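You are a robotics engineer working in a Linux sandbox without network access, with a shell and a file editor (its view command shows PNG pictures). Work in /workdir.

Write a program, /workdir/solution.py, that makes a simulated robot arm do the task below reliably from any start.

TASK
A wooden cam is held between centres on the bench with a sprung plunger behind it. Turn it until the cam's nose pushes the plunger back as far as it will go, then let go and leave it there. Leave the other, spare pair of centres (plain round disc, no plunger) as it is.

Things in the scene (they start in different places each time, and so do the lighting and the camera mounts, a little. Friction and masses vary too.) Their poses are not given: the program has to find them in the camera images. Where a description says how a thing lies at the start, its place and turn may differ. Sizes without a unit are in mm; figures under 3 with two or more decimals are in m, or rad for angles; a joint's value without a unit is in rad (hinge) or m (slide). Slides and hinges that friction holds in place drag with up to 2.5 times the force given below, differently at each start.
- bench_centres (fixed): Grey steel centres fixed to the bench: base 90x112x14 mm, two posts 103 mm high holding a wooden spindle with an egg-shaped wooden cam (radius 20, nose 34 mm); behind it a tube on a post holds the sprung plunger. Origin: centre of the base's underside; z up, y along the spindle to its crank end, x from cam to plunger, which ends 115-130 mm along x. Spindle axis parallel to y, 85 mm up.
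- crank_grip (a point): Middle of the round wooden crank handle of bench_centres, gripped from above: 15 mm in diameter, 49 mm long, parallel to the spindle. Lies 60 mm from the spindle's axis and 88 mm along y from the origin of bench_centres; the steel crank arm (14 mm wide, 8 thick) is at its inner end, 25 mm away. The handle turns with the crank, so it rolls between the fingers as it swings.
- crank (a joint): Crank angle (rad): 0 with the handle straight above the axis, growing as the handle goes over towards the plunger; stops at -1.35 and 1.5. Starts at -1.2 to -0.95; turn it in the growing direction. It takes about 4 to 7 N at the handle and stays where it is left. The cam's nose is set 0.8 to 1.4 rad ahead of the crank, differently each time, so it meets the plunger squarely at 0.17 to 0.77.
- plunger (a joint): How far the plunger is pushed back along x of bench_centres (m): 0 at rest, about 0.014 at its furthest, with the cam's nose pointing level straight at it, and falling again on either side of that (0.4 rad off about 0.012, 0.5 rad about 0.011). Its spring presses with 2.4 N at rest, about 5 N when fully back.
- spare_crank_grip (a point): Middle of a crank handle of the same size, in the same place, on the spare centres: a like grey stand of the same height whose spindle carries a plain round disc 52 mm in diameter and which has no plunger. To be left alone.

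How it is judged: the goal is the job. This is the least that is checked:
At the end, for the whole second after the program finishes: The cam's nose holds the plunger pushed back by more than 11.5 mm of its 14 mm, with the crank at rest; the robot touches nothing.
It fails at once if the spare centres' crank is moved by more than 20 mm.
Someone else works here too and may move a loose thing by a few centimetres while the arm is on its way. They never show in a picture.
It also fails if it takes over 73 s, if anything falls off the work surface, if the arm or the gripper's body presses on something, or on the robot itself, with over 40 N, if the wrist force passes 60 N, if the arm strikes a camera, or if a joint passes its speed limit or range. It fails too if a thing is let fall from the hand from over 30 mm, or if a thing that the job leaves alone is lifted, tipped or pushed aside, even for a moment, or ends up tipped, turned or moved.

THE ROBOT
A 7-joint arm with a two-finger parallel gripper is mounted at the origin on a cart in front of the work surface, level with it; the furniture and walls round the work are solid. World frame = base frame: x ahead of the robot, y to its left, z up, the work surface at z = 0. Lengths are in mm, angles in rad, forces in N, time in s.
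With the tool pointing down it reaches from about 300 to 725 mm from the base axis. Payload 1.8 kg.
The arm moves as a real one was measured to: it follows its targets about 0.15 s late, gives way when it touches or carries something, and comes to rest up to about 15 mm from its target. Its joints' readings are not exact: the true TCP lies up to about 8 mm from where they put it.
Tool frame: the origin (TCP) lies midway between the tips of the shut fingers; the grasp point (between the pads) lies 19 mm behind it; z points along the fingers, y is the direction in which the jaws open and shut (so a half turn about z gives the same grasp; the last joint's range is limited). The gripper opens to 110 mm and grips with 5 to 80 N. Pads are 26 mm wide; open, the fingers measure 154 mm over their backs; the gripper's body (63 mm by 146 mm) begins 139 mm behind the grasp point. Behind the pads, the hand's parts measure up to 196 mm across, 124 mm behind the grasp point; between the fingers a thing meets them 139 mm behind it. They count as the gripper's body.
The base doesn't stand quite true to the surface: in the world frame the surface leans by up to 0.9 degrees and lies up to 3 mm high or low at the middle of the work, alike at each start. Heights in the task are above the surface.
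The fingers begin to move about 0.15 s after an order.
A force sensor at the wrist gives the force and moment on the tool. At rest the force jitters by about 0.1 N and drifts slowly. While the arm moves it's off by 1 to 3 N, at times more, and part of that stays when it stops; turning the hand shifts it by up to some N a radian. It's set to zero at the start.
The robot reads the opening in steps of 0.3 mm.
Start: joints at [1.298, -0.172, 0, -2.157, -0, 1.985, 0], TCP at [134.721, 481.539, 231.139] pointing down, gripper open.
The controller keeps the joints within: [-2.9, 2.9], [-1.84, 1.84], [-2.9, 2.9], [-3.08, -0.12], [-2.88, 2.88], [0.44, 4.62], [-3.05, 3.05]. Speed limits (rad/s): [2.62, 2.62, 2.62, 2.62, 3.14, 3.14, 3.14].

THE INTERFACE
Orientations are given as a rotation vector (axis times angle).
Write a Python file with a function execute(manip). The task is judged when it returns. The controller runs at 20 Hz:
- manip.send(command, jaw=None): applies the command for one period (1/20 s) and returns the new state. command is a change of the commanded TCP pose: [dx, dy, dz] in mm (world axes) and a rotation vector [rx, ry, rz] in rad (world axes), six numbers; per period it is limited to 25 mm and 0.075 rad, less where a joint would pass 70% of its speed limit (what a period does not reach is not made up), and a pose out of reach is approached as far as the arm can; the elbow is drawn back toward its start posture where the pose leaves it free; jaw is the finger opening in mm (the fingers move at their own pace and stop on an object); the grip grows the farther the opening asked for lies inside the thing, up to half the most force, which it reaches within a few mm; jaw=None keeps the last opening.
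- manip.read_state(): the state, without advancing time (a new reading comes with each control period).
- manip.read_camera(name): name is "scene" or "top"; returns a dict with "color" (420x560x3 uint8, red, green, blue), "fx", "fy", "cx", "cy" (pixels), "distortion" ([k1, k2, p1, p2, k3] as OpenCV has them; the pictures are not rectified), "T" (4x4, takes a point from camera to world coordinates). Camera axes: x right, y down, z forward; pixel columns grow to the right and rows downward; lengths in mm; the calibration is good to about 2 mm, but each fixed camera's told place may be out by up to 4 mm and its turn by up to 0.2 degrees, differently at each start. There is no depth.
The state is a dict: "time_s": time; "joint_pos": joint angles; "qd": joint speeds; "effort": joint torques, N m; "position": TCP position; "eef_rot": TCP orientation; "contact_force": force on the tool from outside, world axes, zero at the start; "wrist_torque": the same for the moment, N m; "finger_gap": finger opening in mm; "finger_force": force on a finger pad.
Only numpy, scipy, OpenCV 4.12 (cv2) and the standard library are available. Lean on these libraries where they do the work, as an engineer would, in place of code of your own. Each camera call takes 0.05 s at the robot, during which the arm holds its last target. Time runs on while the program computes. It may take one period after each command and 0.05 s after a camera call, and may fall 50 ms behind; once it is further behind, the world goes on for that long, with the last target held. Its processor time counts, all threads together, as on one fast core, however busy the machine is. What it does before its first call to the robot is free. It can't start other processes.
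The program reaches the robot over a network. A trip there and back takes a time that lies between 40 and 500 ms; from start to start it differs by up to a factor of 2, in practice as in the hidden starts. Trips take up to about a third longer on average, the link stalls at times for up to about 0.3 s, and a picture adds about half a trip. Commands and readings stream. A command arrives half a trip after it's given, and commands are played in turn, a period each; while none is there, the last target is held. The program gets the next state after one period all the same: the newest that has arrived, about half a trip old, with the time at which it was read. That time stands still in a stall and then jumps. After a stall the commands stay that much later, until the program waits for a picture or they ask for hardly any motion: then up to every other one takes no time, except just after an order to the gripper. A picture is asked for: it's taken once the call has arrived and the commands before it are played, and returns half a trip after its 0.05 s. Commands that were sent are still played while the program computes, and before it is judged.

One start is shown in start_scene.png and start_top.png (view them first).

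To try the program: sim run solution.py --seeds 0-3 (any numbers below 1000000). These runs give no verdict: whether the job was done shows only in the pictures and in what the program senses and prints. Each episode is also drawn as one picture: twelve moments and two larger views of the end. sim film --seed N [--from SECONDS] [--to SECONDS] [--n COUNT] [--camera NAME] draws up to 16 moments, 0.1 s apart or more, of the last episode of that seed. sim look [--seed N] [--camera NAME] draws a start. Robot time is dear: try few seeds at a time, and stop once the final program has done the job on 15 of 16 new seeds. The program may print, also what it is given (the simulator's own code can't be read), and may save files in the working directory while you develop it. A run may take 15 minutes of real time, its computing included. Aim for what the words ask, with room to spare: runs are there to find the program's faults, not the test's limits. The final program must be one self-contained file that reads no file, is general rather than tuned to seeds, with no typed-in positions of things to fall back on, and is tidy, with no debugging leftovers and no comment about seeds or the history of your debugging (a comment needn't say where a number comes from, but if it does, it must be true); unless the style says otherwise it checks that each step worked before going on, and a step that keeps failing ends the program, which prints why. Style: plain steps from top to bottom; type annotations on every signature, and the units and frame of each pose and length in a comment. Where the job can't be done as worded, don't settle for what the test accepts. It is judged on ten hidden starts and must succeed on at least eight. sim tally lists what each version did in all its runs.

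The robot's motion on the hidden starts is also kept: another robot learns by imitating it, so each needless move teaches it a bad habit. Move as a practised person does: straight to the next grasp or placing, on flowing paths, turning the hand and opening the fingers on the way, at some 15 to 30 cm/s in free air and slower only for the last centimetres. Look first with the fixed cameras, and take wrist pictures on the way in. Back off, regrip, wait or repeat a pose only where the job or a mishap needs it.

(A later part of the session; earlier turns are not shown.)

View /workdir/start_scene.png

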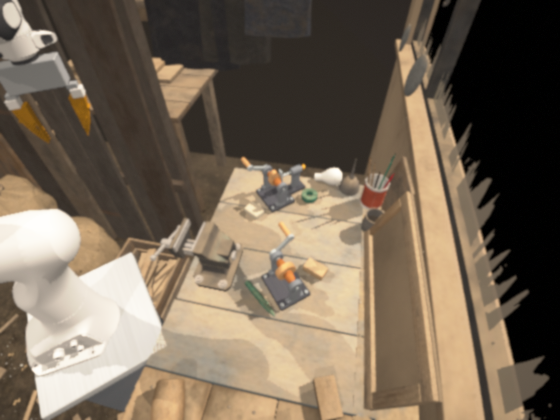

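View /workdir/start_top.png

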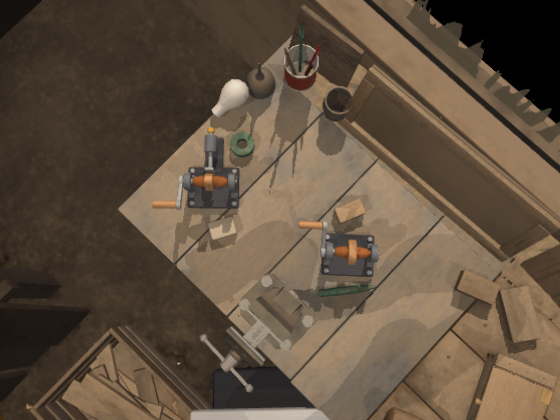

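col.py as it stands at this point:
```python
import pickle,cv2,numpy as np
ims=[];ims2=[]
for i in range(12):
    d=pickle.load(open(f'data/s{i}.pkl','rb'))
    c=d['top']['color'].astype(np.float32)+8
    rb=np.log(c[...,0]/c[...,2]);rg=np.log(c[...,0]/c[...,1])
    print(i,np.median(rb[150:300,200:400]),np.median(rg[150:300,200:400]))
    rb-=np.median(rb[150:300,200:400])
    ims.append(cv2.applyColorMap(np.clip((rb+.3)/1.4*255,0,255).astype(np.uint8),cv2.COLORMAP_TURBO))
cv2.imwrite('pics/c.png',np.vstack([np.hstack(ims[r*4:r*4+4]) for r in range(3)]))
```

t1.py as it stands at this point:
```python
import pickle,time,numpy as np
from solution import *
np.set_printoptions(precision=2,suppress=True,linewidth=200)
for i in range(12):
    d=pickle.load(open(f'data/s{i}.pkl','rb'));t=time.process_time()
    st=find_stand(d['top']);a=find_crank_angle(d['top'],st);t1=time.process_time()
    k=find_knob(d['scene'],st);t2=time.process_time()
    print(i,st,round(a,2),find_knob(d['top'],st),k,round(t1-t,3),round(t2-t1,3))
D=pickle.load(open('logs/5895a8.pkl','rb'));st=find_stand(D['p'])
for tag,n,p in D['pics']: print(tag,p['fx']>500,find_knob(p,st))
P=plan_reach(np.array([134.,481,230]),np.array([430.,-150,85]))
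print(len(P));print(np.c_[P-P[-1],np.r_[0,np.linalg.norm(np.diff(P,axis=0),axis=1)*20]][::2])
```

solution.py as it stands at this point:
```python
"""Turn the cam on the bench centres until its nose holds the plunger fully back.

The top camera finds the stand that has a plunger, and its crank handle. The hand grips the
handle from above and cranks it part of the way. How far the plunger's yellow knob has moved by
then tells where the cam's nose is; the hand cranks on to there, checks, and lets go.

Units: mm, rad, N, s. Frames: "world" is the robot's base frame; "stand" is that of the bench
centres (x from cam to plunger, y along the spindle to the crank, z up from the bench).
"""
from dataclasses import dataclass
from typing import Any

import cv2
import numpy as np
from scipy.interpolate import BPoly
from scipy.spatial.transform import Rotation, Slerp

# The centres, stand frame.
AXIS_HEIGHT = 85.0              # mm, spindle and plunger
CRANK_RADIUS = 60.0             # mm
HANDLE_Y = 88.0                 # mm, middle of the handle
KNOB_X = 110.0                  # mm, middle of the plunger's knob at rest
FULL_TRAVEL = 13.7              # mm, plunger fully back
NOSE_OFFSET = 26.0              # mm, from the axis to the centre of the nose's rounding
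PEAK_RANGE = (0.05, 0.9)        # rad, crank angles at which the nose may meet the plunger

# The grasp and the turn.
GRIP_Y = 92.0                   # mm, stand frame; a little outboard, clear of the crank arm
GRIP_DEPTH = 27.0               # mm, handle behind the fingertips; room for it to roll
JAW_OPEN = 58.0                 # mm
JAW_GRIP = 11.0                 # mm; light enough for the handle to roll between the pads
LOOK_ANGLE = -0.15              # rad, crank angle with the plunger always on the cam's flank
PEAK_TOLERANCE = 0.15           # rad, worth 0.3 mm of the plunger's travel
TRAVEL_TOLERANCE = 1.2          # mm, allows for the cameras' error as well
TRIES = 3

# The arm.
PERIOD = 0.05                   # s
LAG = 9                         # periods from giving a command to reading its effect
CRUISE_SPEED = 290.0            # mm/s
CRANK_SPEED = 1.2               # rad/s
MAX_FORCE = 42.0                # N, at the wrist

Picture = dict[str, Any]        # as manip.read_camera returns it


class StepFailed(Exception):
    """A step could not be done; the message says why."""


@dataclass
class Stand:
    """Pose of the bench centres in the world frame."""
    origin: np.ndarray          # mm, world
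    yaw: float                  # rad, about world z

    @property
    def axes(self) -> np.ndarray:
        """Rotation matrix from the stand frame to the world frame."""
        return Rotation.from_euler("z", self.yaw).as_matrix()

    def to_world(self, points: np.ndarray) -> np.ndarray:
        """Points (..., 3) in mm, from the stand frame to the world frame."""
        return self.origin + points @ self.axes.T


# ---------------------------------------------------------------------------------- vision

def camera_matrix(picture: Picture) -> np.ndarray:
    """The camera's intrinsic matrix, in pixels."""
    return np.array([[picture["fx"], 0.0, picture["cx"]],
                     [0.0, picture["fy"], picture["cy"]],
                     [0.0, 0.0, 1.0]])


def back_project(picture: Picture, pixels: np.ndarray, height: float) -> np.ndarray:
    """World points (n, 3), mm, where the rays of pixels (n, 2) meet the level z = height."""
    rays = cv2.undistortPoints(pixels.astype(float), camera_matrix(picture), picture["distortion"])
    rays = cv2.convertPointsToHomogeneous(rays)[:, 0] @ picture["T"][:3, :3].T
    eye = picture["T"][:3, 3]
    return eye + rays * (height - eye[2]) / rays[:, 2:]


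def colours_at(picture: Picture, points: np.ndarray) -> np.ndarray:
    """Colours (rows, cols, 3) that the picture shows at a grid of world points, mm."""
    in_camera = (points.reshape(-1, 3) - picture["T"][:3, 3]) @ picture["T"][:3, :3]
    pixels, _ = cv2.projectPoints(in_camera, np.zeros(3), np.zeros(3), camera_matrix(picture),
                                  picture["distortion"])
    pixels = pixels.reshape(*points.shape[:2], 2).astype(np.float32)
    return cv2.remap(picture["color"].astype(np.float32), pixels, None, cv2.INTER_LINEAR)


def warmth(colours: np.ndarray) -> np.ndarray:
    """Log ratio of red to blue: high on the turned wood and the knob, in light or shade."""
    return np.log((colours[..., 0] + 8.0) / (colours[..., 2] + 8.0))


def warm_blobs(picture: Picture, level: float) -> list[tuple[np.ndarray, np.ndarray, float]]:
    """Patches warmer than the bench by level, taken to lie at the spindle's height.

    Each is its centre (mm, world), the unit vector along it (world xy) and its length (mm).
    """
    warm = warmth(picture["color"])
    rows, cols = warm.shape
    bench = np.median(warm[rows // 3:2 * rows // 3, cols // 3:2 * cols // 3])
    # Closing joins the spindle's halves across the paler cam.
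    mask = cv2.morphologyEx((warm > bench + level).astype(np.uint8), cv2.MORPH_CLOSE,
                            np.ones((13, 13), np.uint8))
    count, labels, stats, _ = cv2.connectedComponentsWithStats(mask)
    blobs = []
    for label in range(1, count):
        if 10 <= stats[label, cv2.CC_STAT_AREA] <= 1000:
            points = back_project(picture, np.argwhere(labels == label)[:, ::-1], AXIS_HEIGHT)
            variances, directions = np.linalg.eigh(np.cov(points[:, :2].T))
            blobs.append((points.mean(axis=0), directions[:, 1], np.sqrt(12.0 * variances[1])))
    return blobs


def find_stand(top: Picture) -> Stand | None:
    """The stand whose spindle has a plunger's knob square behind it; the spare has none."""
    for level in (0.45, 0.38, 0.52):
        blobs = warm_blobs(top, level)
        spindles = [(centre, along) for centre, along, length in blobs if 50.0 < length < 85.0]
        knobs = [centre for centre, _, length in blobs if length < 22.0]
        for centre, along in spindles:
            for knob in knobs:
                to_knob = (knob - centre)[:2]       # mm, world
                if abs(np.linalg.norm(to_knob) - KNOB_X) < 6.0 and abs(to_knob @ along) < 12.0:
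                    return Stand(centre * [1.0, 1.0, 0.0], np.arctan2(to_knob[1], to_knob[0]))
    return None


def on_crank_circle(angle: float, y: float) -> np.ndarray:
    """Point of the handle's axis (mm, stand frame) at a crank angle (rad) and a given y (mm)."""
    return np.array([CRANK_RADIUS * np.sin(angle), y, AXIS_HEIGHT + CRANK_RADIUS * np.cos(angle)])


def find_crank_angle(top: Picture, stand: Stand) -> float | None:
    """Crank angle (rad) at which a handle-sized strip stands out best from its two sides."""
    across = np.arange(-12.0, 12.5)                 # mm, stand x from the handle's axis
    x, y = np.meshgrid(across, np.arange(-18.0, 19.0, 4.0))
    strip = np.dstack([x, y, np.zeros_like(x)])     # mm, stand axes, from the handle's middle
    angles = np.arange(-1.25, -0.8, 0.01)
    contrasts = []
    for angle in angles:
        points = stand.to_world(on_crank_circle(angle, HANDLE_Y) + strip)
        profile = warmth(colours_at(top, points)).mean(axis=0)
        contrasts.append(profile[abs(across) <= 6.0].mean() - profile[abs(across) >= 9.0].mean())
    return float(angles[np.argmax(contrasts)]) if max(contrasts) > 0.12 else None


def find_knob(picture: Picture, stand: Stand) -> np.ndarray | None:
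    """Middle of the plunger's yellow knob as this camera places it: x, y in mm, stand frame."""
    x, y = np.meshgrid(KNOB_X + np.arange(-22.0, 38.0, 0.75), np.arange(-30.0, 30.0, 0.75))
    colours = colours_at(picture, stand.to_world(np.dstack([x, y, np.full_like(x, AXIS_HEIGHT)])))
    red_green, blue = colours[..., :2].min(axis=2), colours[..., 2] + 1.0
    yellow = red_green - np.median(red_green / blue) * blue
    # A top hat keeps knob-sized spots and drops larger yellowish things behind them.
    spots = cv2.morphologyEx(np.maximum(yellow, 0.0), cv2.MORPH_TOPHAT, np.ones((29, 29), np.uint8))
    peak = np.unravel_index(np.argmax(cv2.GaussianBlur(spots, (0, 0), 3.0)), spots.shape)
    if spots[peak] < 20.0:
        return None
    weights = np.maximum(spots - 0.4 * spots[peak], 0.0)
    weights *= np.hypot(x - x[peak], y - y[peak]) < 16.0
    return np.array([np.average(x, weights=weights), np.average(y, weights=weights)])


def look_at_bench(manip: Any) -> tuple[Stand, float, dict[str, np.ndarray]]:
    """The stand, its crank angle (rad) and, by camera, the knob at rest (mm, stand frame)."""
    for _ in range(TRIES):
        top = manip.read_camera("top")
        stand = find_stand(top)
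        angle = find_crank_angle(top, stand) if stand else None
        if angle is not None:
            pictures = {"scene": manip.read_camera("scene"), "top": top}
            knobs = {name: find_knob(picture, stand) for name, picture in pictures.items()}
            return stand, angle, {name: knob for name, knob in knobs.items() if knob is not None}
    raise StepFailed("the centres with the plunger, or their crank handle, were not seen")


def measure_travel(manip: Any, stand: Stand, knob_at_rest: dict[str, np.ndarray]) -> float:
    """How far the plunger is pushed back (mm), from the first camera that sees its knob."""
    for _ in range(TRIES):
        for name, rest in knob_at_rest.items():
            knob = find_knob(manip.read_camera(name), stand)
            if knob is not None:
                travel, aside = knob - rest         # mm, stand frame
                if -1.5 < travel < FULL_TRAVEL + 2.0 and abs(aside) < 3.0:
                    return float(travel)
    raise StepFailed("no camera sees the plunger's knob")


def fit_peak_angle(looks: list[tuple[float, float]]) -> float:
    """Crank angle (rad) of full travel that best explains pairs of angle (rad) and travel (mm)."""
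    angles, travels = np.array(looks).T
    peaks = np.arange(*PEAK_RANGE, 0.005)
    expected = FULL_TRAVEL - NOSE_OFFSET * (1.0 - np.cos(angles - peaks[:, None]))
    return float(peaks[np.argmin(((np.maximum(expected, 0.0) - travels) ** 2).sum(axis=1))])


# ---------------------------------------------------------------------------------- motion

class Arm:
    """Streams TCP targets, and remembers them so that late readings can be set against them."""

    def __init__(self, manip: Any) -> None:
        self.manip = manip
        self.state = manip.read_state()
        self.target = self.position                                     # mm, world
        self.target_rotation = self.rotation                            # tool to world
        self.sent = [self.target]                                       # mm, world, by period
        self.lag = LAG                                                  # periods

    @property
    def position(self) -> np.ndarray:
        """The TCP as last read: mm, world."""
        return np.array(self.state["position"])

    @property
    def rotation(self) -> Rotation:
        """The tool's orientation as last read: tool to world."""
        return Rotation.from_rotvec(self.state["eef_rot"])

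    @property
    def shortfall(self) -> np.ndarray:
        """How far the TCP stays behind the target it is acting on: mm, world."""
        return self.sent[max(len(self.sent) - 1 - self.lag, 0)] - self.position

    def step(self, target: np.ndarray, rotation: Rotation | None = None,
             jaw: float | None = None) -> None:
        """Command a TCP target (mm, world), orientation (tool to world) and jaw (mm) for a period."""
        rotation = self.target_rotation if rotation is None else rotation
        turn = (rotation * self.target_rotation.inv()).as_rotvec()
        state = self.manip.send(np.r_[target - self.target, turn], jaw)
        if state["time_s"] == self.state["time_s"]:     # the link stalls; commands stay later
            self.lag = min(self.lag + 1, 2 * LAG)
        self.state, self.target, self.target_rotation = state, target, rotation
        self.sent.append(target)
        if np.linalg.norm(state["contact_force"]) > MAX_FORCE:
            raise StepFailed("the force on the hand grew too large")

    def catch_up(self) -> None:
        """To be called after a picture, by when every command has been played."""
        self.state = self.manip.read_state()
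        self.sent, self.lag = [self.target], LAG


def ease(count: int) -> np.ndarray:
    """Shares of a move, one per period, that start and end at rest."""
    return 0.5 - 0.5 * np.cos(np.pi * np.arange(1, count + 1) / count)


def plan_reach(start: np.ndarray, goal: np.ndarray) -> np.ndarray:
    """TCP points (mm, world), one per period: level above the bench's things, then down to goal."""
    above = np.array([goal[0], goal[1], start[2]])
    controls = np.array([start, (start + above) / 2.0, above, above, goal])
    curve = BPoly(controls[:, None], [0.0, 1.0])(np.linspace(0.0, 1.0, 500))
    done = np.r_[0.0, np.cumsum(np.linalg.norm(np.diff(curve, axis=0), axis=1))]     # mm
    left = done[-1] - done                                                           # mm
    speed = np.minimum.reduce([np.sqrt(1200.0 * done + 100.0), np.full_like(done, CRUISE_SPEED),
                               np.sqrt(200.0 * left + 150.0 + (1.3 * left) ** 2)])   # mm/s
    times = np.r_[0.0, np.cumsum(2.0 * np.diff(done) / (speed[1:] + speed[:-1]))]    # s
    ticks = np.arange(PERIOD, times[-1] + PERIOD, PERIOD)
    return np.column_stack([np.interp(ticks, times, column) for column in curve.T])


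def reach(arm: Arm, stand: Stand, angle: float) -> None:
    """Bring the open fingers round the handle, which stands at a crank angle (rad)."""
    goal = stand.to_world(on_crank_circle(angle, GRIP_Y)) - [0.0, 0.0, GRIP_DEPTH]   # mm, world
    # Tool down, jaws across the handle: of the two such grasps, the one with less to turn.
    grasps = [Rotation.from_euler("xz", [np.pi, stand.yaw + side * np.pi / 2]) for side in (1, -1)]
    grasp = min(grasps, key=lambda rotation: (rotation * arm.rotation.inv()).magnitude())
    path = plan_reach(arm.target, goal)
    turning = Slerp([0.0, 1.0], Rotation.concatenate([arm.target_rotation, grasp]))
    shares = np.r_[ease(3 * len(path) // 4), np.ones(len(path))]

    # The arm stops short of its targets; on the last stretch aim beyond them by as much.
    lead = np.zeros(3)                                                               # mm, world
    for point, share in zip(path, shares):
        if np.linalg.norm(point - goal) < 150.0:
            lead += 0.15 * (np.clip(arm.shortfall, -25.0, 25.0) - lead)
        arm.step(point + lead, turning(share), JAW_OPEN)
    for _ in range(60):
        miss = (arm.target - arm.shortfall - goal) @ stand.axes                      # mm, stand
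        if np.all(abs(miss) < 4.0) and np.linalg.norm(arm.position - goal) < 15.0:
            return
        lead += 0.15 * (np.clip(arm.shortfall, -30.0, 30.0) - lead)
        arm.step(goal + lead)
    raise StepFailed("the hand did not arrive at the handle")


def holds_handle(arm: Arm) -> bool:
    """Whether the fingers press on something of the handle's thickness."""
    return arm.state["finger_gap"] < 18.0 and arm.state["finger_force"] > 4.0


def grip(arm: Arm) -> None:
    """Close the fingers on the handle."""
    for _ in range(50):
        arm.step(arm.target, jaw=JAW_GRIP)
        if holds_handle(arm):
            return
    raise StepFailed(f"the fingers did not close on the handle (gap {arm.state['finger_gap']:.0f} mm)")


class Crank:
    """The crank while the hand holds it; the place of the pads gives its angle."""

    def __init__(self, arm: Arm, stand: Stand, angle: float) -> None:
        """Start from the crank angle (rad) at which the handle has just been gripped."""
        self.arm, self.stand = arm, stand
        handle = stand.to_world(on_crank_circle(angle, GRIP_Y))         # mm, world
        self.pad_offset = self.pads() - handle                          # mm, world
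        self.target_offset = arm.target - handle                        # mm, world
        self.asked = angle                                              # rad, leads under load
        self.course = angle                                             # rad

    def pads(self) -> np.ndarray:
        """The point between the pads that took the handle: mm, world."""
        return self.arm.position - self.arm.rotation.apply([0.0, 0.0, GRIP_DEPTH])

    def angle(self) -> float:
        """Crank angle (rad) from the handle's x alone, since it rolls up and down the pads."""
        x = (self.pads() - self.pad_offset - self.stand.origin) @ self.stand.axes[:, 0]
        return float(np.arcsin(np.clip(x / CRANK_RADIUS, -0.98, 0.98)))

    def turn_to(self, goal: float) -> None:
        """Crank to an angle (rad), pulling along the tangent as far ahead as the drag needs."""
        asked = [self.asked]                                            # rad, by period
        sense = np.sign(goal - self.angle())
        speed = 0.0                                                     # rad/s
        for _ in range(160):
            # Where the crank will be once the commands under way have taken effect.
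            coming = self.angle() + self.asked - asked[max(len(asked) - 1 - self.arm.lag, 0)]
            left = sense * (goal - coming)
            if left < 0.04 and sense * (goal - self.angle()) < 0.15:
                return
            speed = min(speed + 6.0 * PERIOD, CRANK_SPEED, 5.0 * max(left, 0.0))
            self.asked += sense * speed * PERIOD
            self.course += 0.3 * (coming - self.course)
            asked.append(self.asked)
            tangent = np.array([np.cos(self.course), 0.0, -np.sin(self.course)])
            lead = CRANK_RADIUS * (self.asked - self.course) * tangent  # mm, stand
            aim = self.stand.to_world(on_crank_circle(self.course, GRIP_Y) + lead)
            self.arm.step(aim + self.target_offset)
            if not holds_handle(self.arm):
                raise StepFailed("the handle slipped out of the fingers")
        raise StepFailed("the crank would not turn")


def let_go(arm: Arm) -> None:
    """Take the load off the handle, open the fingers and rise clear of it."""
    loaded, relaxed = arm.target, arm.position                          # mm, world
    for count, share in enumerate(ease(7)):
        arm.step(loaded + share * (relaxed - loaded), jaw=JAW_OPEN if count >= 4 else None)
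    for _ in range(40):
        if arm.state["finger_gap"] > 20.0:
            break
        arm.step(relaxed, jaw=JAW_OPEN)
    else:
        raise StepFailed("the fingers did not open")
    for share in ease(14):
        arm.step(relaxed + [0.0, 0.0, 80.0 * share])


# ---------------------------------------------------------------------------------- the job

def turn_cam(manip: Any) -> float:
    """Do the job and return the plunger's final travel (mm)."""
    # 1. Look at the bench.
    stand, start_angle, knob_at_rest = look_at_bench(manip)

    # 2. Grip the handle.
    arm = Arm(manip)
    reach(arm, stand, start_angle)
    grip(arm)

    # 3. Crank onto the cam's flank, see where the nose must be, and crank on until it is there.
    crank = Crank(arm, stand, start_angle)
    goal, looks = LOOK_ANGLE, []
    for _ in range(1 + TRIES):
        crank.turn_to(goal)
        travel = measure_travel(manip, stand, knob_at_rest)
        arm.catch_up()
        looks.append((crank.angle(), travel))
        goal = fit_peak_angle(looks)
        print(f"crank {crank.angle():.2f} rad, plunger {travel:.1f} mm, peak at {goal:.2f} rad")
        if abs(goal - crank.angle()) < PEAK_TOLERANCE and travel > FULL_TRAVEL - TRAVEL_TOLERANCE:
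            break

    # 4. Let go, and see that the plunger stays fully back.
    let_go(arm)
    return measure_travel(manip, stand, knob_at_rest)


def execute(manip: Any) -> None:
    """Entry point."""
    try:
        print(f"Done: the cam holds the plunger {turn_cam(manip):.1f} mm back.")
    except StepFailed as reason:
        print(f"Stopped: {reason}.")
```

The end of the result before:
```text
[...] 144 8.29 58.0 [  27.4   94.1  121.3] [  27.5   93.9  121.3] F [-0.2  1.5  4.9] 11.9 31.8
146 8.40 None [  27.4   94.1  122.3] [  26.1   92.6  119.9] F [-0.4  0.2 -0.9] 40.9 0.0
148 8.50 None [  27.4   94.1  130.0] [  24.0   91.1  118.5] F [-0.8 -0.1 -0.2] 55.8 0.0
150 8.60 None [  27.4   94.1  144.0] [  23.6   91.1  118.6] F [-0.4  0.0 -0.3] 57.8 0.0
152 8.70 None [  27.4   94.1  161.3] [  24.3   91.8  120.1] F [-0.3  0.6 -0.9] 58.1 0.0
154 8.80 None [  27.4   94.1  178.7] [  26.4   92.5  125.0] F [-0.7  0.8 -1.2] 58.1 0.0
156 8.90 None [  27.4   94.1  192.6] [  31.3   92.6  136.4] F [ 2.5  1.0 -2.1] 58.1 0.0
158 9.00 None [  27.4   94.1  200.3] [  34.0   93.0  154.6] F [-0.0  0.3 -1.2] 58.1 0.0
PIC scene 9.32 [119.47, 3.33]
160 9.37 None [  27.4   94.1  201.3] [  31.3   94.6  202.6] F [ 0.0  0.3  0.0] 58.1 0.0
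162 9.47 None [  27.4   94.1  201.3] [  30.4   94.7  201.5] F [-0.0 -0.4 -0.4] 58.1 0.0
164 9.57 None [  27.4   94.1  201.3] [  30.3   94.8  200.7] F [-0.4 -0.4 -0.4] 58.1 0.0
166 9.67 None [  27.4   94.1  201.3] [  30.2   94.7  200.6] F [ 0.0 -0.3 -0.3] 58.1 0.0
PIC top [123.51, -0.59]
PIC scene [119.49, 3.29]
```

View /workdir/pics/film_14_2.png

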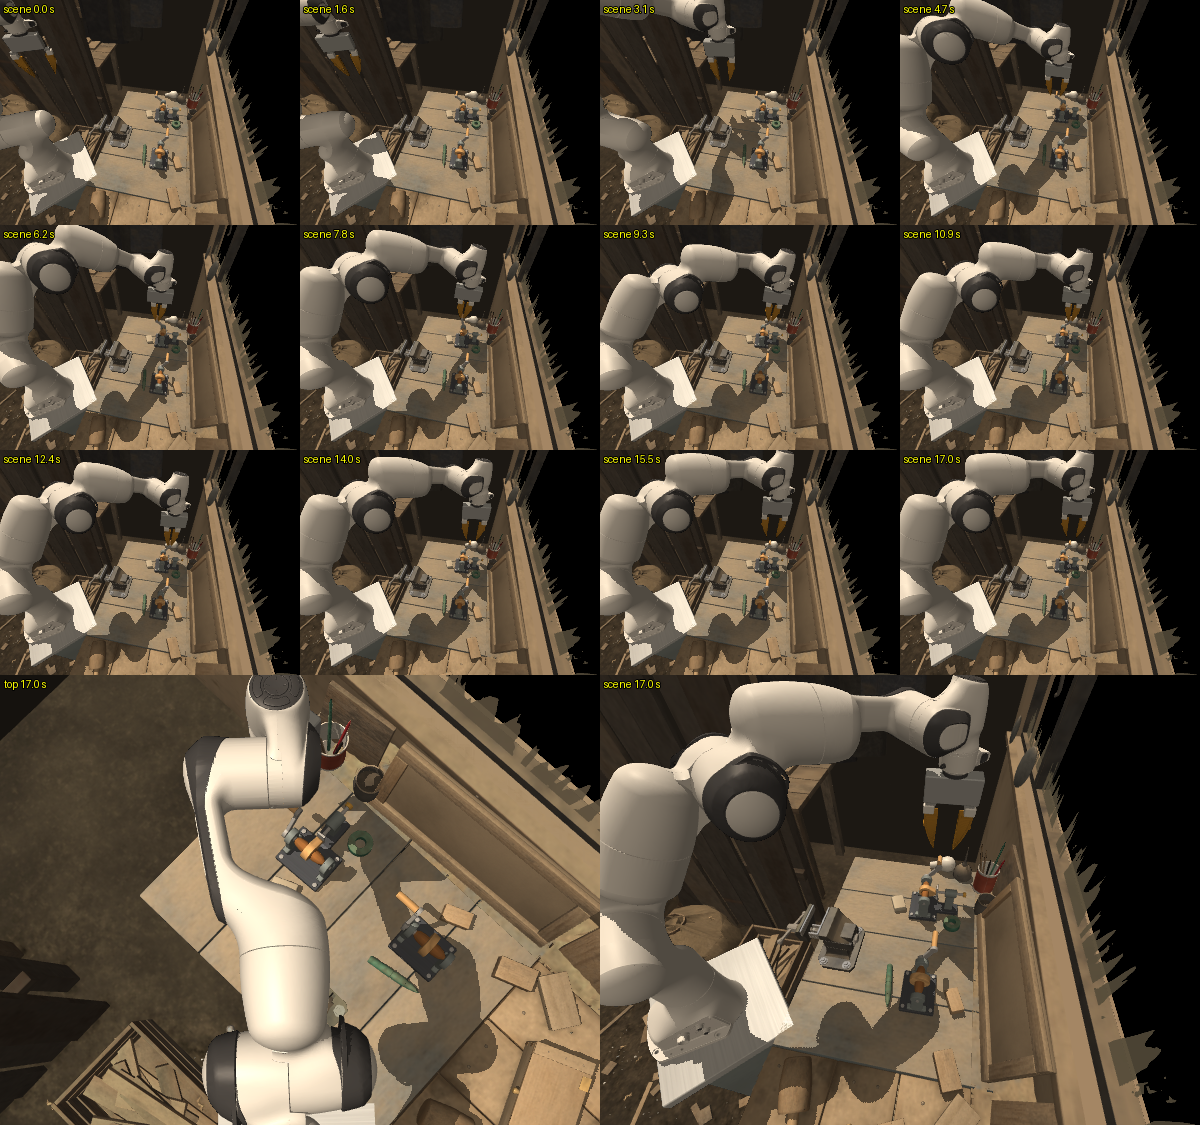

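```bash
cd /workdir; cat > an5.py <<'E'
import pickle,cv2,numpy as np,sys
from solution import *
rows=[]
for h in sys.argv[1:]:
    log,pics=pickle.load(open(f'logs/w_{h}.pkl','rb'));st=find_stand(pics[0][2]);r=[]
    for n,k,p,s in pics[:-1]:
        x,y=np.meshgrid(np.arange(80,150,.28),np.arange(30,-30,-.28))
        im=colours_at(p,st.to_world(np.dstack([x,y,85+0*x])))[...,::-1].astype(np.uint8).copy()
        kk=find_knob(p,st)
        if kk is not None:
            cv2.circle(im,(int((kk[0]-80)/.28),int((30-kk[1])/.28)),2,(255,0,0),-1);cv2.putText(im,f'{n} {kk[0]:.2f} {kk[1]:.2f}',(3,15),0,.55,(0,255,0),2)
        r.append(im)
    rows.append(np.hstack(r+[r[0]*0]*(8-len(r))))
cv2.imwrite('pics/c.png',np.vstack(rows))
E
python3 an5.py d02db0 f6877c
```

View /workdir/pics/c.png

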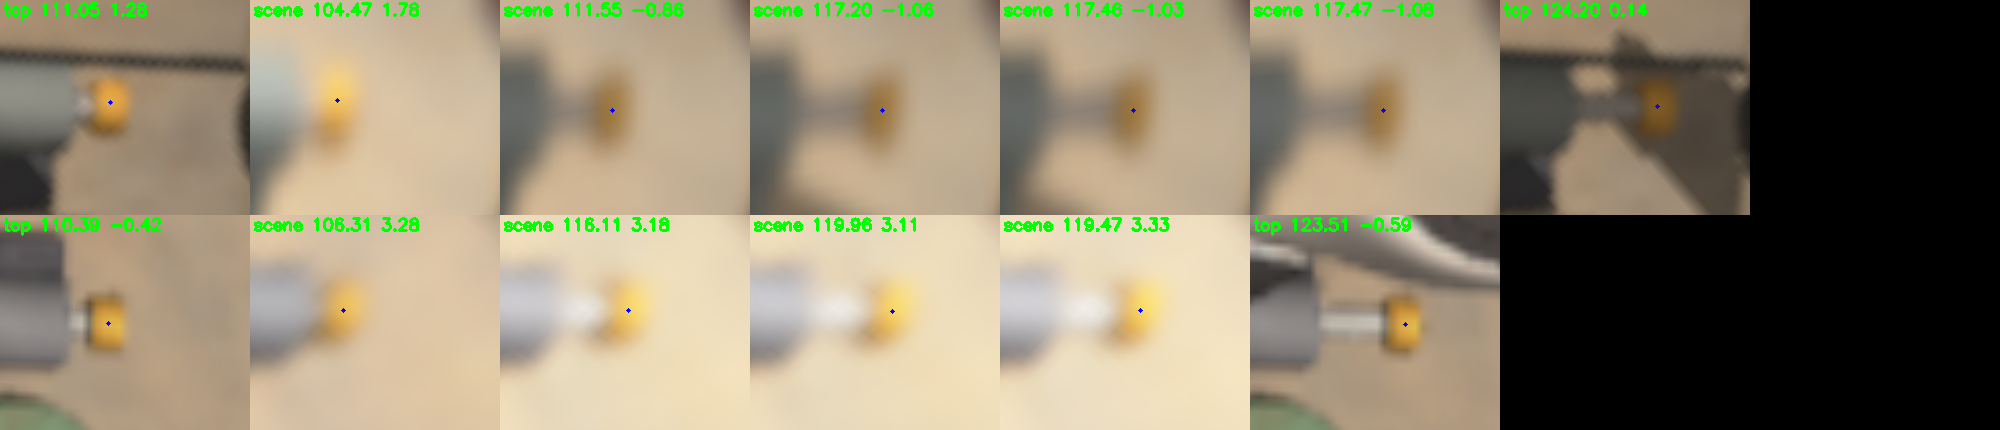

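```bash
cd /workdir; cat > an6.py <<'E'
import pickle,cv2,numpy as np,sys
from solution import *
def seen(p,st,off):
    ac=np.arange(-12,12.5);x,y=np.meshgrid(ac,np.arange(68,77,2.))
    A=np.arange(-1.3,1.1,.01);C=[]
    eye=(p['T'][:3,3]-st.origin)@st.axes
    for a in A:
        h=on_crank_circle(a,0);v=eye-h;n=np.array([v[2],0,-v[0]]);n/=np.linalg.norm(n)
        pts=h+x[...,None]*n+y[...,None]*[0,1,0]+off
        c=colours_at(p,st.to_world(pts));pr=(c[...,0]-1.3*c[...,2]).mean(0)
        C.append(pr[abs(ac)<=5].mean()-pr[abs(ac)>=9].mean())
    return A[np.argmax(C)],max(C)
def report(top,rest,items,gripS):
    st=find_stand(top);a0=find_crank_angle(top,st);k0=find_knob(rest,st);off=np.r_[k0-[110.3,0],0]
    pad=lambda S:((S['position']-Rotation.from_rotvec(S['eef_rot']).apply([0,0,GRIP_DEPTH])-st.origin)@st.axes)[0]
    print('a0',round(a0,2),'seen',np.round(seen(rest,st,off),2))
    for p,S in items:
        x=pad(S)-pad(gripS)+60*np.sin(a0);a,c=seen(p,st,off);F=S['contact_force']@st.axes
        print(f"  hand {np.arcsin(np.clip(x/60,-1,1)):.2f} seen {a:.2f} ({c:.0f}) dx {60*np.sin(a)-x:.1f} Fx {F[0]:.1f} Fz {F[2]:.1f} travel {find_knob(p,st)[0]-k0[0]:.2f} gap {S['finger_gap']:.1f}")
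if len(sys.argv)==1 or sys.argv[1]=='all':
    D=pickle.load(open('logs/5895a8.pkl','rb'));sc=[(p,D['log'][n][3]) for t,n,p in D['pics'] if p['fx']<500]
    report(D['p'],sc[0][0],sc[2:],D['log'][132][3])
for h in sys.argv[2:]:
    log,pics=pickle.load(open(f'logs/w_{h}.pkl','rb'))
    g=next(S for c,j,S in log if S['finger_gap']<18 and S['finger_force']>4)
    print(h);report(pics[0][2],pics[1][2],[(p,s) for n,k,p,s in pics[2:-1] if n=='scene'],g)
E
python3 an6.py all d02db0 f6877c
```

```text
a0 -1.0 seen [-1.06 57.48]
  hand -0.84 seen -0.93 (54) dx -3.3 Fx -7.2 Fz -6.3 travel -0.03 gap 13.2
  hand -0.69 seen -0.77 (53) dx -3.8 Fx -9.3 Fz -3.2 travel -0.02 gap 13.2
  hand -0.58 seen -0.66 (54) dx -4.0 Fx -13.2 Fz -0.3 travel 0.77 gap 13.2
  hand -0.44 seen -0.51 (60) dx -4.0 Fx -15.5 Fz 4.3 travel 3.85 gap 13.2
  hand -0.24 seen -0.32 (54) dx -4.5 Fx -16.8 Fz 10.2 travel 7.02 gap 13.2
  hand 0.04 seen -0.04 (63) dx -4.5 Fx -13.1 Fz 11.4 travel 11.12 gap 13.2
  hand 0.22 seen 0.14 (57) dx -4.5 Fx -10.5 Fz 9.8 travel 12.65 gap 13.2
  hand 0.41 seen 0.33 (53) dx -4.6 Fx -9.2 Fz 9.2 travel 13.21 gap 13.2
  hand 0.49 seen 0.43 (43) dx -3.2 Fx -10.3 Fz 4.0 travel 13.24 gap 13.2
d02db0
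a0 -0.97 seen [-0.92 29.15]
  hand -0.20 seen -0.03 (36) dx 10.0 Fx -15.3 Fz 0.8 travel 7.08 gap 11.9
  hand 0.75 seen 0.45 (43) dx -14.6 Fx -6.0 Fz 12.0 travel 12.73 gap 11.5
  hand 0.61 seen 0.40 (37) dx -11.0 Fx 9.3 Fz -6.9 travel 12.98 gap 11.9
  hand 0.70 seen 0.59 (50) dx -5.4 Fx -0.0 Fz 0.0 travel 13.00 gap 58.1
f6877c
a0 -0.94 seen [-0.97 23.27]
  hand -0.17 seen -0.28 (21) dx -6.5 Fx -16.6 Fz 9.5 travel 9.80 gap 11.9
  hand 0.51 seen 0.36 (34) dx -8.1 Fx -6.5 Fz 12.9 travel 13.66 gap 11.9
  hand 0.56 seen 0.41 (49) dx -7.9 Fx -0.6 Fz 0.1 travel 13.16 gap 58.1
```

```bash
cd /workdir; python3 - <<'E'
s=open('solution.py').read()
def rep(a,b):
    global s
    assert s.count(a)==1,a
    s=s.replace(a,b)
rep("FULL_TRAVEL = 13.7 ","FULL_TRAVEL = 13.3 ")
rep("JAW_GRIP = 11.0 ","JAW_GRIP = 12.1 ")
rep("""LAG = 9                         # periods from giving a command to reading its effect
""","")
rep("""MAX_FORCE = 42.0                # N, at the wrist
""","""BUMP_FORCE = 20.0               # N at the wrist, in free air
JAM_FORCE = 40.0                # N at the wrist, while cranking
""")
i=s.index("    across = np.arange(-12.0, 12.5)");j=s.index("def find_knob")
s=s[:i]+'''    angles = np.arange(-1.25, 1.0, 0.02)
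    across = np.arange(-12.0, 12.5)                 # mm, stand x from the handle's axis
    strip = np.array([[x, y, 0.0] for x in across for y in np.linspace(-18.0, 18.0, 6)])
    points = np.array([on_crank_circle(angle, HANDLE_Y) + strip for angle in angles])  # mm, stand
    warm = warmth(colours_at(top, stand.to_world(points)))
    profiles = warm.reshape(len(angles), len(across), -1).mean(axis=2)
    handle = profiles[:, abs(across) <= 6.0].mean(axis=1)
    contrasts = handle - profiles[:, abs(across) >= 9.0].mean(axis=1)
    return float(angles[np.argmax(contrasts)]) if contrasts.max() > 0.15 else None


'''+s[j:]
i=s.index("def look_at_bench");j=s.index("def measure_travel")
s=s[:i]+'''def look_at_bench(manip: Any) -> tuple[Stand, float, dict[str, np.ndarray]]:
    """The stand, its crank angle (rad) and, by camera, the knob at rest (mm, stand frame)."""
    for _ in range(TRIES):
        top = manip.read_camera("top")
        stand = find_stand(top)
        angle = find_crank_angle(top, stand) if stand else None
        if angle is not None:
            # The scene camera comes first: the wrist may hide the knob from above.
            pictures = {"scene": manip.read_camera("scene"), "top": top}
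            knobs = {name: find_knob(picture, stand) for name, picture in pictures.items()}
            return stand, angle, {name: knob for name, knob in knobs.items() if knob is not None}
    raise StepFailed("the centres with the plunger, or their crank handle, were not seen")


'''+s[j:]
rep("abs(aside) < 3.0","abs(aside) < 7.0")
i=s.index("class Arm:")
s=s[:i]+'''class Arm:
    """Streams TCP targets, and remembers them so that late readings can be set against them."""

    def __init__(self, manip: Any) -> None:
        self.manip = manip
        self.state = manip.read_state()
        self.target = self.position             # mm, world
        self.target_rotation = self.rotation    # tool to world
        self.sent = [self.target]               # mm, world, by period
        self.delay = 8                          # periods from a command to reading its effect
        self.backlog = 0                        # periods that stalls of the link add to that

    @property
    def position(self) -> np.ndarray:
        """The TCP as last read: mm, world."""
        return np.array(self.state["position"])

    @property
    def rotation(self) -> Rotation:
        """The tool's orientation as last read: tool to world."""
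        return Rotation.from_rotvec(self.state["eef_rot"])

    @property
    def force(self) -> float:
        """Size of the outside force on the tool as last read: N."""
        return float(np.linalg.norm(self.state["contact_force"]))

    @property
    def shortfall(self) -> np.ndarray:
        """How far the TCP stays behind the target it is acting on: mm, world."""
        return self.in_effect(self.sent) - self.position

    def in_effect(self, history: list[Any]) -> Any:
        """Of a history of commands, one per period, the one that the last reading shows."""
        return history[max(len(history) - 1 - self.delay - self.backlog, 0)]

    def step(self, target: np.ndarray, rotation: Rotation | None = None,
             jaw: float | None = None) -> None:
        """Command the TCP (mm, world), its turn (tool to world) and the jaw (mm) for a period."""
        rotation = self.target_rotation if rotation is None else rotation
        turn = (rotation * self.target_rotation.inv()).as_rotvec()
        state = self.manip.send(np.r_[target - self.target, turn], jaw)
        if state["time_s"] == self.state["time_s"]:
            self.backlog = min(self.backlog + 1, 6)
        self.state, self.target, self.target_rotation = state, target, rotation
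        self.sent.append(target)

    def measure_delay(self) -> None:
        """At speed, count the periods by which the reading trails; friction makes up one."""
        trail = np.argmin(np.linalg.norm(np.array(self.sent[:-25:-1]) - self.position, axis=1))
        self.delay = int(np.clip(trail - 1 - self.backlog, 4, 14))

    def catch_up(self) -> None:
        """To be called after a picture, by when every command has been played."""
        self.state = self.manip.read_state()
        self.sent, self.backlog = [self.target], 0


def ease(count: int) -> np.ndarray:
    """Shares of a move, one per period, that start and end at rest."""
    return 0.5 - 0.5 * np.cos(np.pi * np.arange(1, count + 1) / count)


def plan_path(high: np.ndarray, low: np.ndarray) -> np.ndarray:
    """TCP points (mm, world), one per period: level from high, then curving down to low."""
    above = np.array([low[0], low[1], high[2]])
    controls = np.array([high, (high + above) / 2.0, above, above, low])
    curve = BPoly(controls[:, None], [0.0, 1.0])(np.linspace(0.0, 1.0, 500))
    done = np.r_[0.0, np.cumsum(np.linalg.norm(np.diff(curve, axis=0), axis=1))]     # mm
    left = done[-1] - done                                                           # mm
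    speed = np.minimum.reduce([np.sqrt(1200.0 * done + 100.0), np.full_like(done, CRUISE_SPEED),
                               np.sqrt(250.0 * left + 150.0 + (1.2 * left) ** 2)])   # mm/s
    times = np.r_[0.0, np.cumsum(2.0 * np.diff(done) / (speed[1:] + speed[:-1]))]    # s
    ticks = np.arange(PERIOD, times[-1] + PERIOD, PERIOD)
    return np.column_stack([np.interp(ticks, times, column) for column in curve.T])


def reach(arm: Arm, stand: Stand, angle: float) -> None:
    """Bring the open fingers round the handle, which stands at a crank angle (rad)."""
    goal = stand.to_world(on_crank_circle(angle, GRIP_Y)) - [0.0, 0.0, GRIP_DEPTH]   # mm, world
    # Tool down, jaws across the handle: of the two such grasps, the one with less to turn.
    grasps = [Rotation.from_euler("xz", [np.pi, stand.yaw + side * np.pi / 2]) for side in (1, -1)]
    grasp = min(grasps, key=lambda rotation: (rotation * arm.rotation.inv()).magnitude())
    turning = Slerp([0.0, 1.0], Rotation.concatenate([arm.target_rotation, grasp]))
    path = plan_path(arm.target, goal)
    shares = ease(3 * len(path) // 4)

    lead = np.zeros(3)                                                               # mm, world
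    for count in range(len(path) + 60):
        point = path[min(count, len(path) - 1)]
        if np.linalg.norm(point - goal) > 150.0:
            arm.measure_delay()
        else:
            # The arm stops short of its targets, so aim beyond them by as much.
            lead += 0.15 * (np.clip(arm.shortfall, -30.0, 30.0) - lead)
        arm.step(point + lead, turning(shares[min(count, len(shares) - 1)]), JAW_OPEN)
        if arm.force > BUMP_FORCE:
            raise StepFailed("the hand bumped into something on its way to the handle")
        miss = (arm.target - arm.shortfall - goal) @ stand.axes                      # mm, stand
        arriving = np.all(abs(miss) < 4.0) and np.linalg.norm(arm.position - goal) < 20.0
        if count >= len(path) - 1 and arriving:
            return
    raise StepFailed("the hand did not arrive at the handle")


def holds_handle(arm: Arm) -> bool:
    """Whether the fingers press on something of the handle's thickness."""
    return arm.state["finger_gap"] < 16.0 and arm.state["finger_force"] > 3.0


def grip(arm: Arm) -> None:
    """Close the fingers on the handle."""
    for _ in range(40):
        arm.step(arm.target, jaw=JAW_GRIP)
        if holds_handle(arm):
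            return
    raise StepFailed("the fingers did not close on the handle")


class Crank:
    """The crank while the hand holds it; the place of the pads gives its angle."""

    def __init__(self, arm: Arm, stand: Stand, angle: float) -> None:
        """Start from the crank angle (rad) at which the handle has just been gripped."""
        self.arm, self.stand = arm, stand
        handle = stand.to_world(on_crank_circle(angle, GRIP_Y))     # mm, world
        self.pad_offset = self.pads() - handle                      # mm, world
        self.target_offset = arm.target - handle                    # mm, world
        self.asked = angle      # rad, where the soft arm is aimed: ahead of the crank
        self.course = angle     # rad, where on the circle its pull is tangent

    def pads(self) -> np.ndarray:
        """The point between the pads that took the handle: mm, world."""
        return self.arm.position - self.arm.rotation.apply([0.0, 0.0, GRIP_DEPTH])

    def angle(self) -> float:
        """Crank angle (rad) from the handle's x alone, since it rolls up and down the pads."""
        x = (self.pads() - self.pad_offset - self.stand.origin) @ self.stand.axes[:, 0]
        return float(np.arcsin(np.clip(x / CRANK_RADIUS, -0.98, 0.98)))

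    def turn_to(self, goal: float) -> None:
        """Crank to an angle (rad), pulling along the tangent as far ahead as the drag needs."""
        sense = np.sign(goal - self.angle())
        # The arm gives way most at the top of the circle: the crank falls behind its aim on
        # the way up, and gains on it on the way down.
        follow = 1.4 if sense * goal > 0.0 else 0.8
        history, speed = [self.asked], 0.0                          # rad by period, rad/s
        for _ in range(160):
            angle = self.angle()
            # What the commands under way will still add; the first bit of lead only takes up slack.
            pending = follow * min(sense * (self.asked - self.arm.in_effect(history)),
                                   max(sense * (self.asked - angle) - 0.15, 0.0))
            left = sense * (goal - angle) - pending
            if left < 0.04 and pending < 0.15:
                return
            speed = min(speed + 6.0 * PERIOD, CRANK_SPEED, 4.5 * max(left, 0.0))
            self.asked += sense * speed * PERIOD
            self.course += 0.3 * (angle + sense * pending - self.course)
            history.append(self.asked)
            tangent = np.array([np.cos(self.course), 0.0, -np.sin(self.course)])
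            lead = CRANK_RADIUS * (self.asked - self.course) * tangent              # mm, stand
            aim = self.stand.to_world(on_crank_circle(self.course, GRIP_Y) + lead)  # mm, world
            self.arm.step(aim + self.target_offset)
            if not holds_handle(self.arm):
                raise StepFailed("the handle slipped out of the fingers")
            if self.arm.force > JAM_FORCE:
                break
        raise StepFailed("the crank would not turn")


def crank_to_peak(manip: Any, crank: Crank, knob_at_rest: dict[str, np.ndarray]) -> None:
    """Crank onto the cam's flank, see where the nose must be, and crank on until it is there."""
    goal, looks = LOOK_ANGLE, []
    for _ in range(1 + TRIES):
        crank.turn_to(goal)
        travel = measure_travel(manip, crank.stand, knob_at_rest)
        crank.arm.catch_up()
        looks.append((crank.angle(), travel))
        goal = fit_peak_angle(looks)
        print(f"Crank at {crank.angle():.2f} rad, plunger {travel:.1f} mm, peak at {goal:.2f} rad.")
        if abs(goal - crank.angle()) < PEAK_TOLERANCE and travel > LEAST_TRAVEL:
            return
    raise StepFailed("the plunger's furthest point was not found")


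def let_go(arm: Arm) -> None:
    """Take the load off the handle, open the fingers and rise clear of it."""
    loaded, relaxed = arm.target, arm.position                      # mm, world
    for share in ease(6):
        arm.step(loaded + share * (relaxed - loaded), jaw=JAW_OPEN if share > 0.4 else None)
    for _ in range(40):
        if arm.state["finger_gap"] > 16.0:
            for share in ease(13):
                arm.step(relaxed + [0.0, 0.0, 75.0 * share])
            return
        arm.step(relaxed)
    raise StepFailed("the fingers did not open")


def look_again(manip: Any, arm: Arm, stand: Stand, home: np.ndarray) -> float:
    """After a mishap, draw back to home (mm, world) and return the crank's angle (rad)."""
    for point in plan_path(home, arm.target)[::-1]:
        arm.step(point)
    angle = find_crank_angle(manip.read_camera("top"), stand)
    arm.catch_up()
    if angle is None:
        raise StepFailed("the crank handle was not seen again")
    return angle


# ---------------------------------------------------------------------------------- the job

def turn_cam(manip: Any) -> float:
    """Do the job and return the plunger's final travel (mm)."""
    stand, angle, knob_at_rest = look_at_bench(manip)
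    arm = Arm(manip)
    home = arm.position                                             # mm, world

    for attempt in range(TRIES):
        if attempt > 0:
            angle = look_again(manip, arm, stand, home)
        try:
            reach(arm, stand, angle)
            grip(arm)
            crank_to_peak(manip, Crank(arm, stand, angle), knob_at_rest)
        except StepFailed as mishap:
            print(f"Mishap: {mishap}.")
            let_go(arm)
            continue
        let_go(arm)
        travel = measure_travel(manip, stand, knob_at_rest)
        if travel > LEAST_TRAVEL:
            return travel
        print(f"Mishap: once let go, the plunger is only {travel:.1f} mm back.")
    raise StepFailed(f"{TRIES} tries went wrong")


def execute(manip: Any) -> None:
    """Entry point."""
    try:
        print(f"Done: the cam holds the plunger {turn_cam(manip):.1f} mm back.")
    except StepFailed as reason:
        print(f"Stopped: {reason}.")
'''
rep("TRAVEL_TOLERANCE = 1.2          # mm, allows for the cameras' error as well","LEAST_TRAVEL = 12.3             # mm; a reading below this is not the camera's error alone")
open('solution.py','w').write(s)
E
python3 t1.py | head -12
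cat > sweep_tail.py <<'E'

def crank_to_peak(manip,crank,rest):
    for goal in (-.4,-.15,.1,.3,.5,.7,.9):
        crank.turn_to(goal)
        for _ in range(4): crank.arm.step(crank.arm.target)
        k=[find_knob(manip.read_camera(n),crank.stand) for n in ('top','scene')]
        crank.arm.catch_up()
        print(goal,round(crank.angle(),3),[None if a is None else (a-rest[n]).round(2) for a,n in zip(k,('top','scene'))])
LEAST_TRAVEL=0
E
cat solution.py sweep_tail.py wrap_tail.py > dev.py; sim run dev.py --seeds 4
```

```text
0 Stand(origin=array([627.  , 122.03,   0.  ]), yaw=np.float64(-0.23857142916851026)) -1.07 [111.05   0.4 ] [110.14   4.14] 0.071 0.012
1 Stand(origin=array([ 495.23, -226.75,    0.  ]), yaw=np.float64(0.23105103446256683)) -0.99 [110.09  -0.61] [116.15  -5.35] 0.034 0.009
2 Stand(origin=array([651.79, -38.15,   0.  ]), yaw=np.float64(-0.7404506014701092)) -0.97 [111.05   1.28] [104.47   1.78] 0.037 0.008
3 Stand(origin=array([ 479.68, -207.18,    0.  ]), yaw=np.float64(-0.320508916304606)) -1.05 [110.63  -0.37] [110.3    4.97] 0.034 0.011
4 Stand(origin=array([545.71, 109.53,   0.  ]), yaw=np.float64(0.05388264418188669)) -1.05 [109.93   0.06] [114.31   2.86] 0.031 0.008
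5 Stand(origin=array([ 453.3 , -195.34,    0.  ]), yaw=np.float64(-0.3050800638139754)) -0.95 [110.12  -0.77] [114.51   2.18] 0.035 0.011
6 Stand(origin=array([582.54,  79.18,   0.  ]), yaw=np.float64(-0.05233635539783114)) -1.07 [110.46   0.31] [114.91   7.41] 0.035 0.008
7 Stand(origin=array([ 499.24, -210.99,    0.  ]), yaw=np.float64(-0.12741054818300035)) -1.07 [110.18  -0.22] [107.68   0.71] 0.035 0.01
8 Stand(origin=array([567.75, 108.33,   0.  ]), yaw=np.float64(0.15437739175919232)) -1.13 [110.78  -0.18] [118.59   3.14] 0.038 0.008
9 Stand(origin=array([ 502.62, -131.08,    0.  ]), yaw=np.float64(0.031768920680476605)) -0.95 [110.39  -0.42] [106.31   3.28] 0.037 0.011
10 Stand(origin=array([607.01,  75.52,   0.  ]), yaw=np.float64(-0.1697591671942173)) -1.13 [110.04   0.24] [115.07   6.4 ] 0.034 0.008
11 Stand(origin=array([550.92,  86.91,   0.  ]), yaw=np.float64(-0.2335327774755544)) -1.05 [110.36   1.32] [112.7    2.62] 0.037 0.01
seed 4: ran (21.88 s, 0.23 s of it while the program computed)
  peaks (forces smoothed over 0.04 s; joint_speed as a share of its limit): {'wrist_N': 16.18, 'joint_speed': 0.26}
  printed:
    -0.4 -0.436 [array([ 3.44, -0.33]), array([3.14, 0.2 ])]
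    -0.15 -0.066 [array([ 9.59, -0.35]), array([9.74, 0.1 ])]
    0.1 0.085 [array([11.08, -0.41]), array([11.26, -0.12])]
    0.3 0.345 [array([13.13, -0.51]), array([13.36,  0.37])]
    0.5 0.451 [array([13.23, -0.5 ]), array([13.43,  0.38])]
    0.7 0.752 [array([12.62, -0.37]), array([12.82,  0.3 ])]
    0.9 0.874 [array([11.76, -0.39]), array([ 1.128e+01, -1.000e-02])]
    Done: the cam holds the plunger 11.3 mm back.
    39d0f6
seed 4 drawn, picture: /workdir/pics/film_16_4.png
1 run
Traceback (most recent call last):
  File "/workdir/t1.py", line 11, in <module>
    P=plan_reach(np.array([134.,481,230]),np.array([430.,-150,85]))
      ^^^^^^^^^^
NameError: name 'plan_reach' is not defined. Did you mean: 'plan_path'?
```

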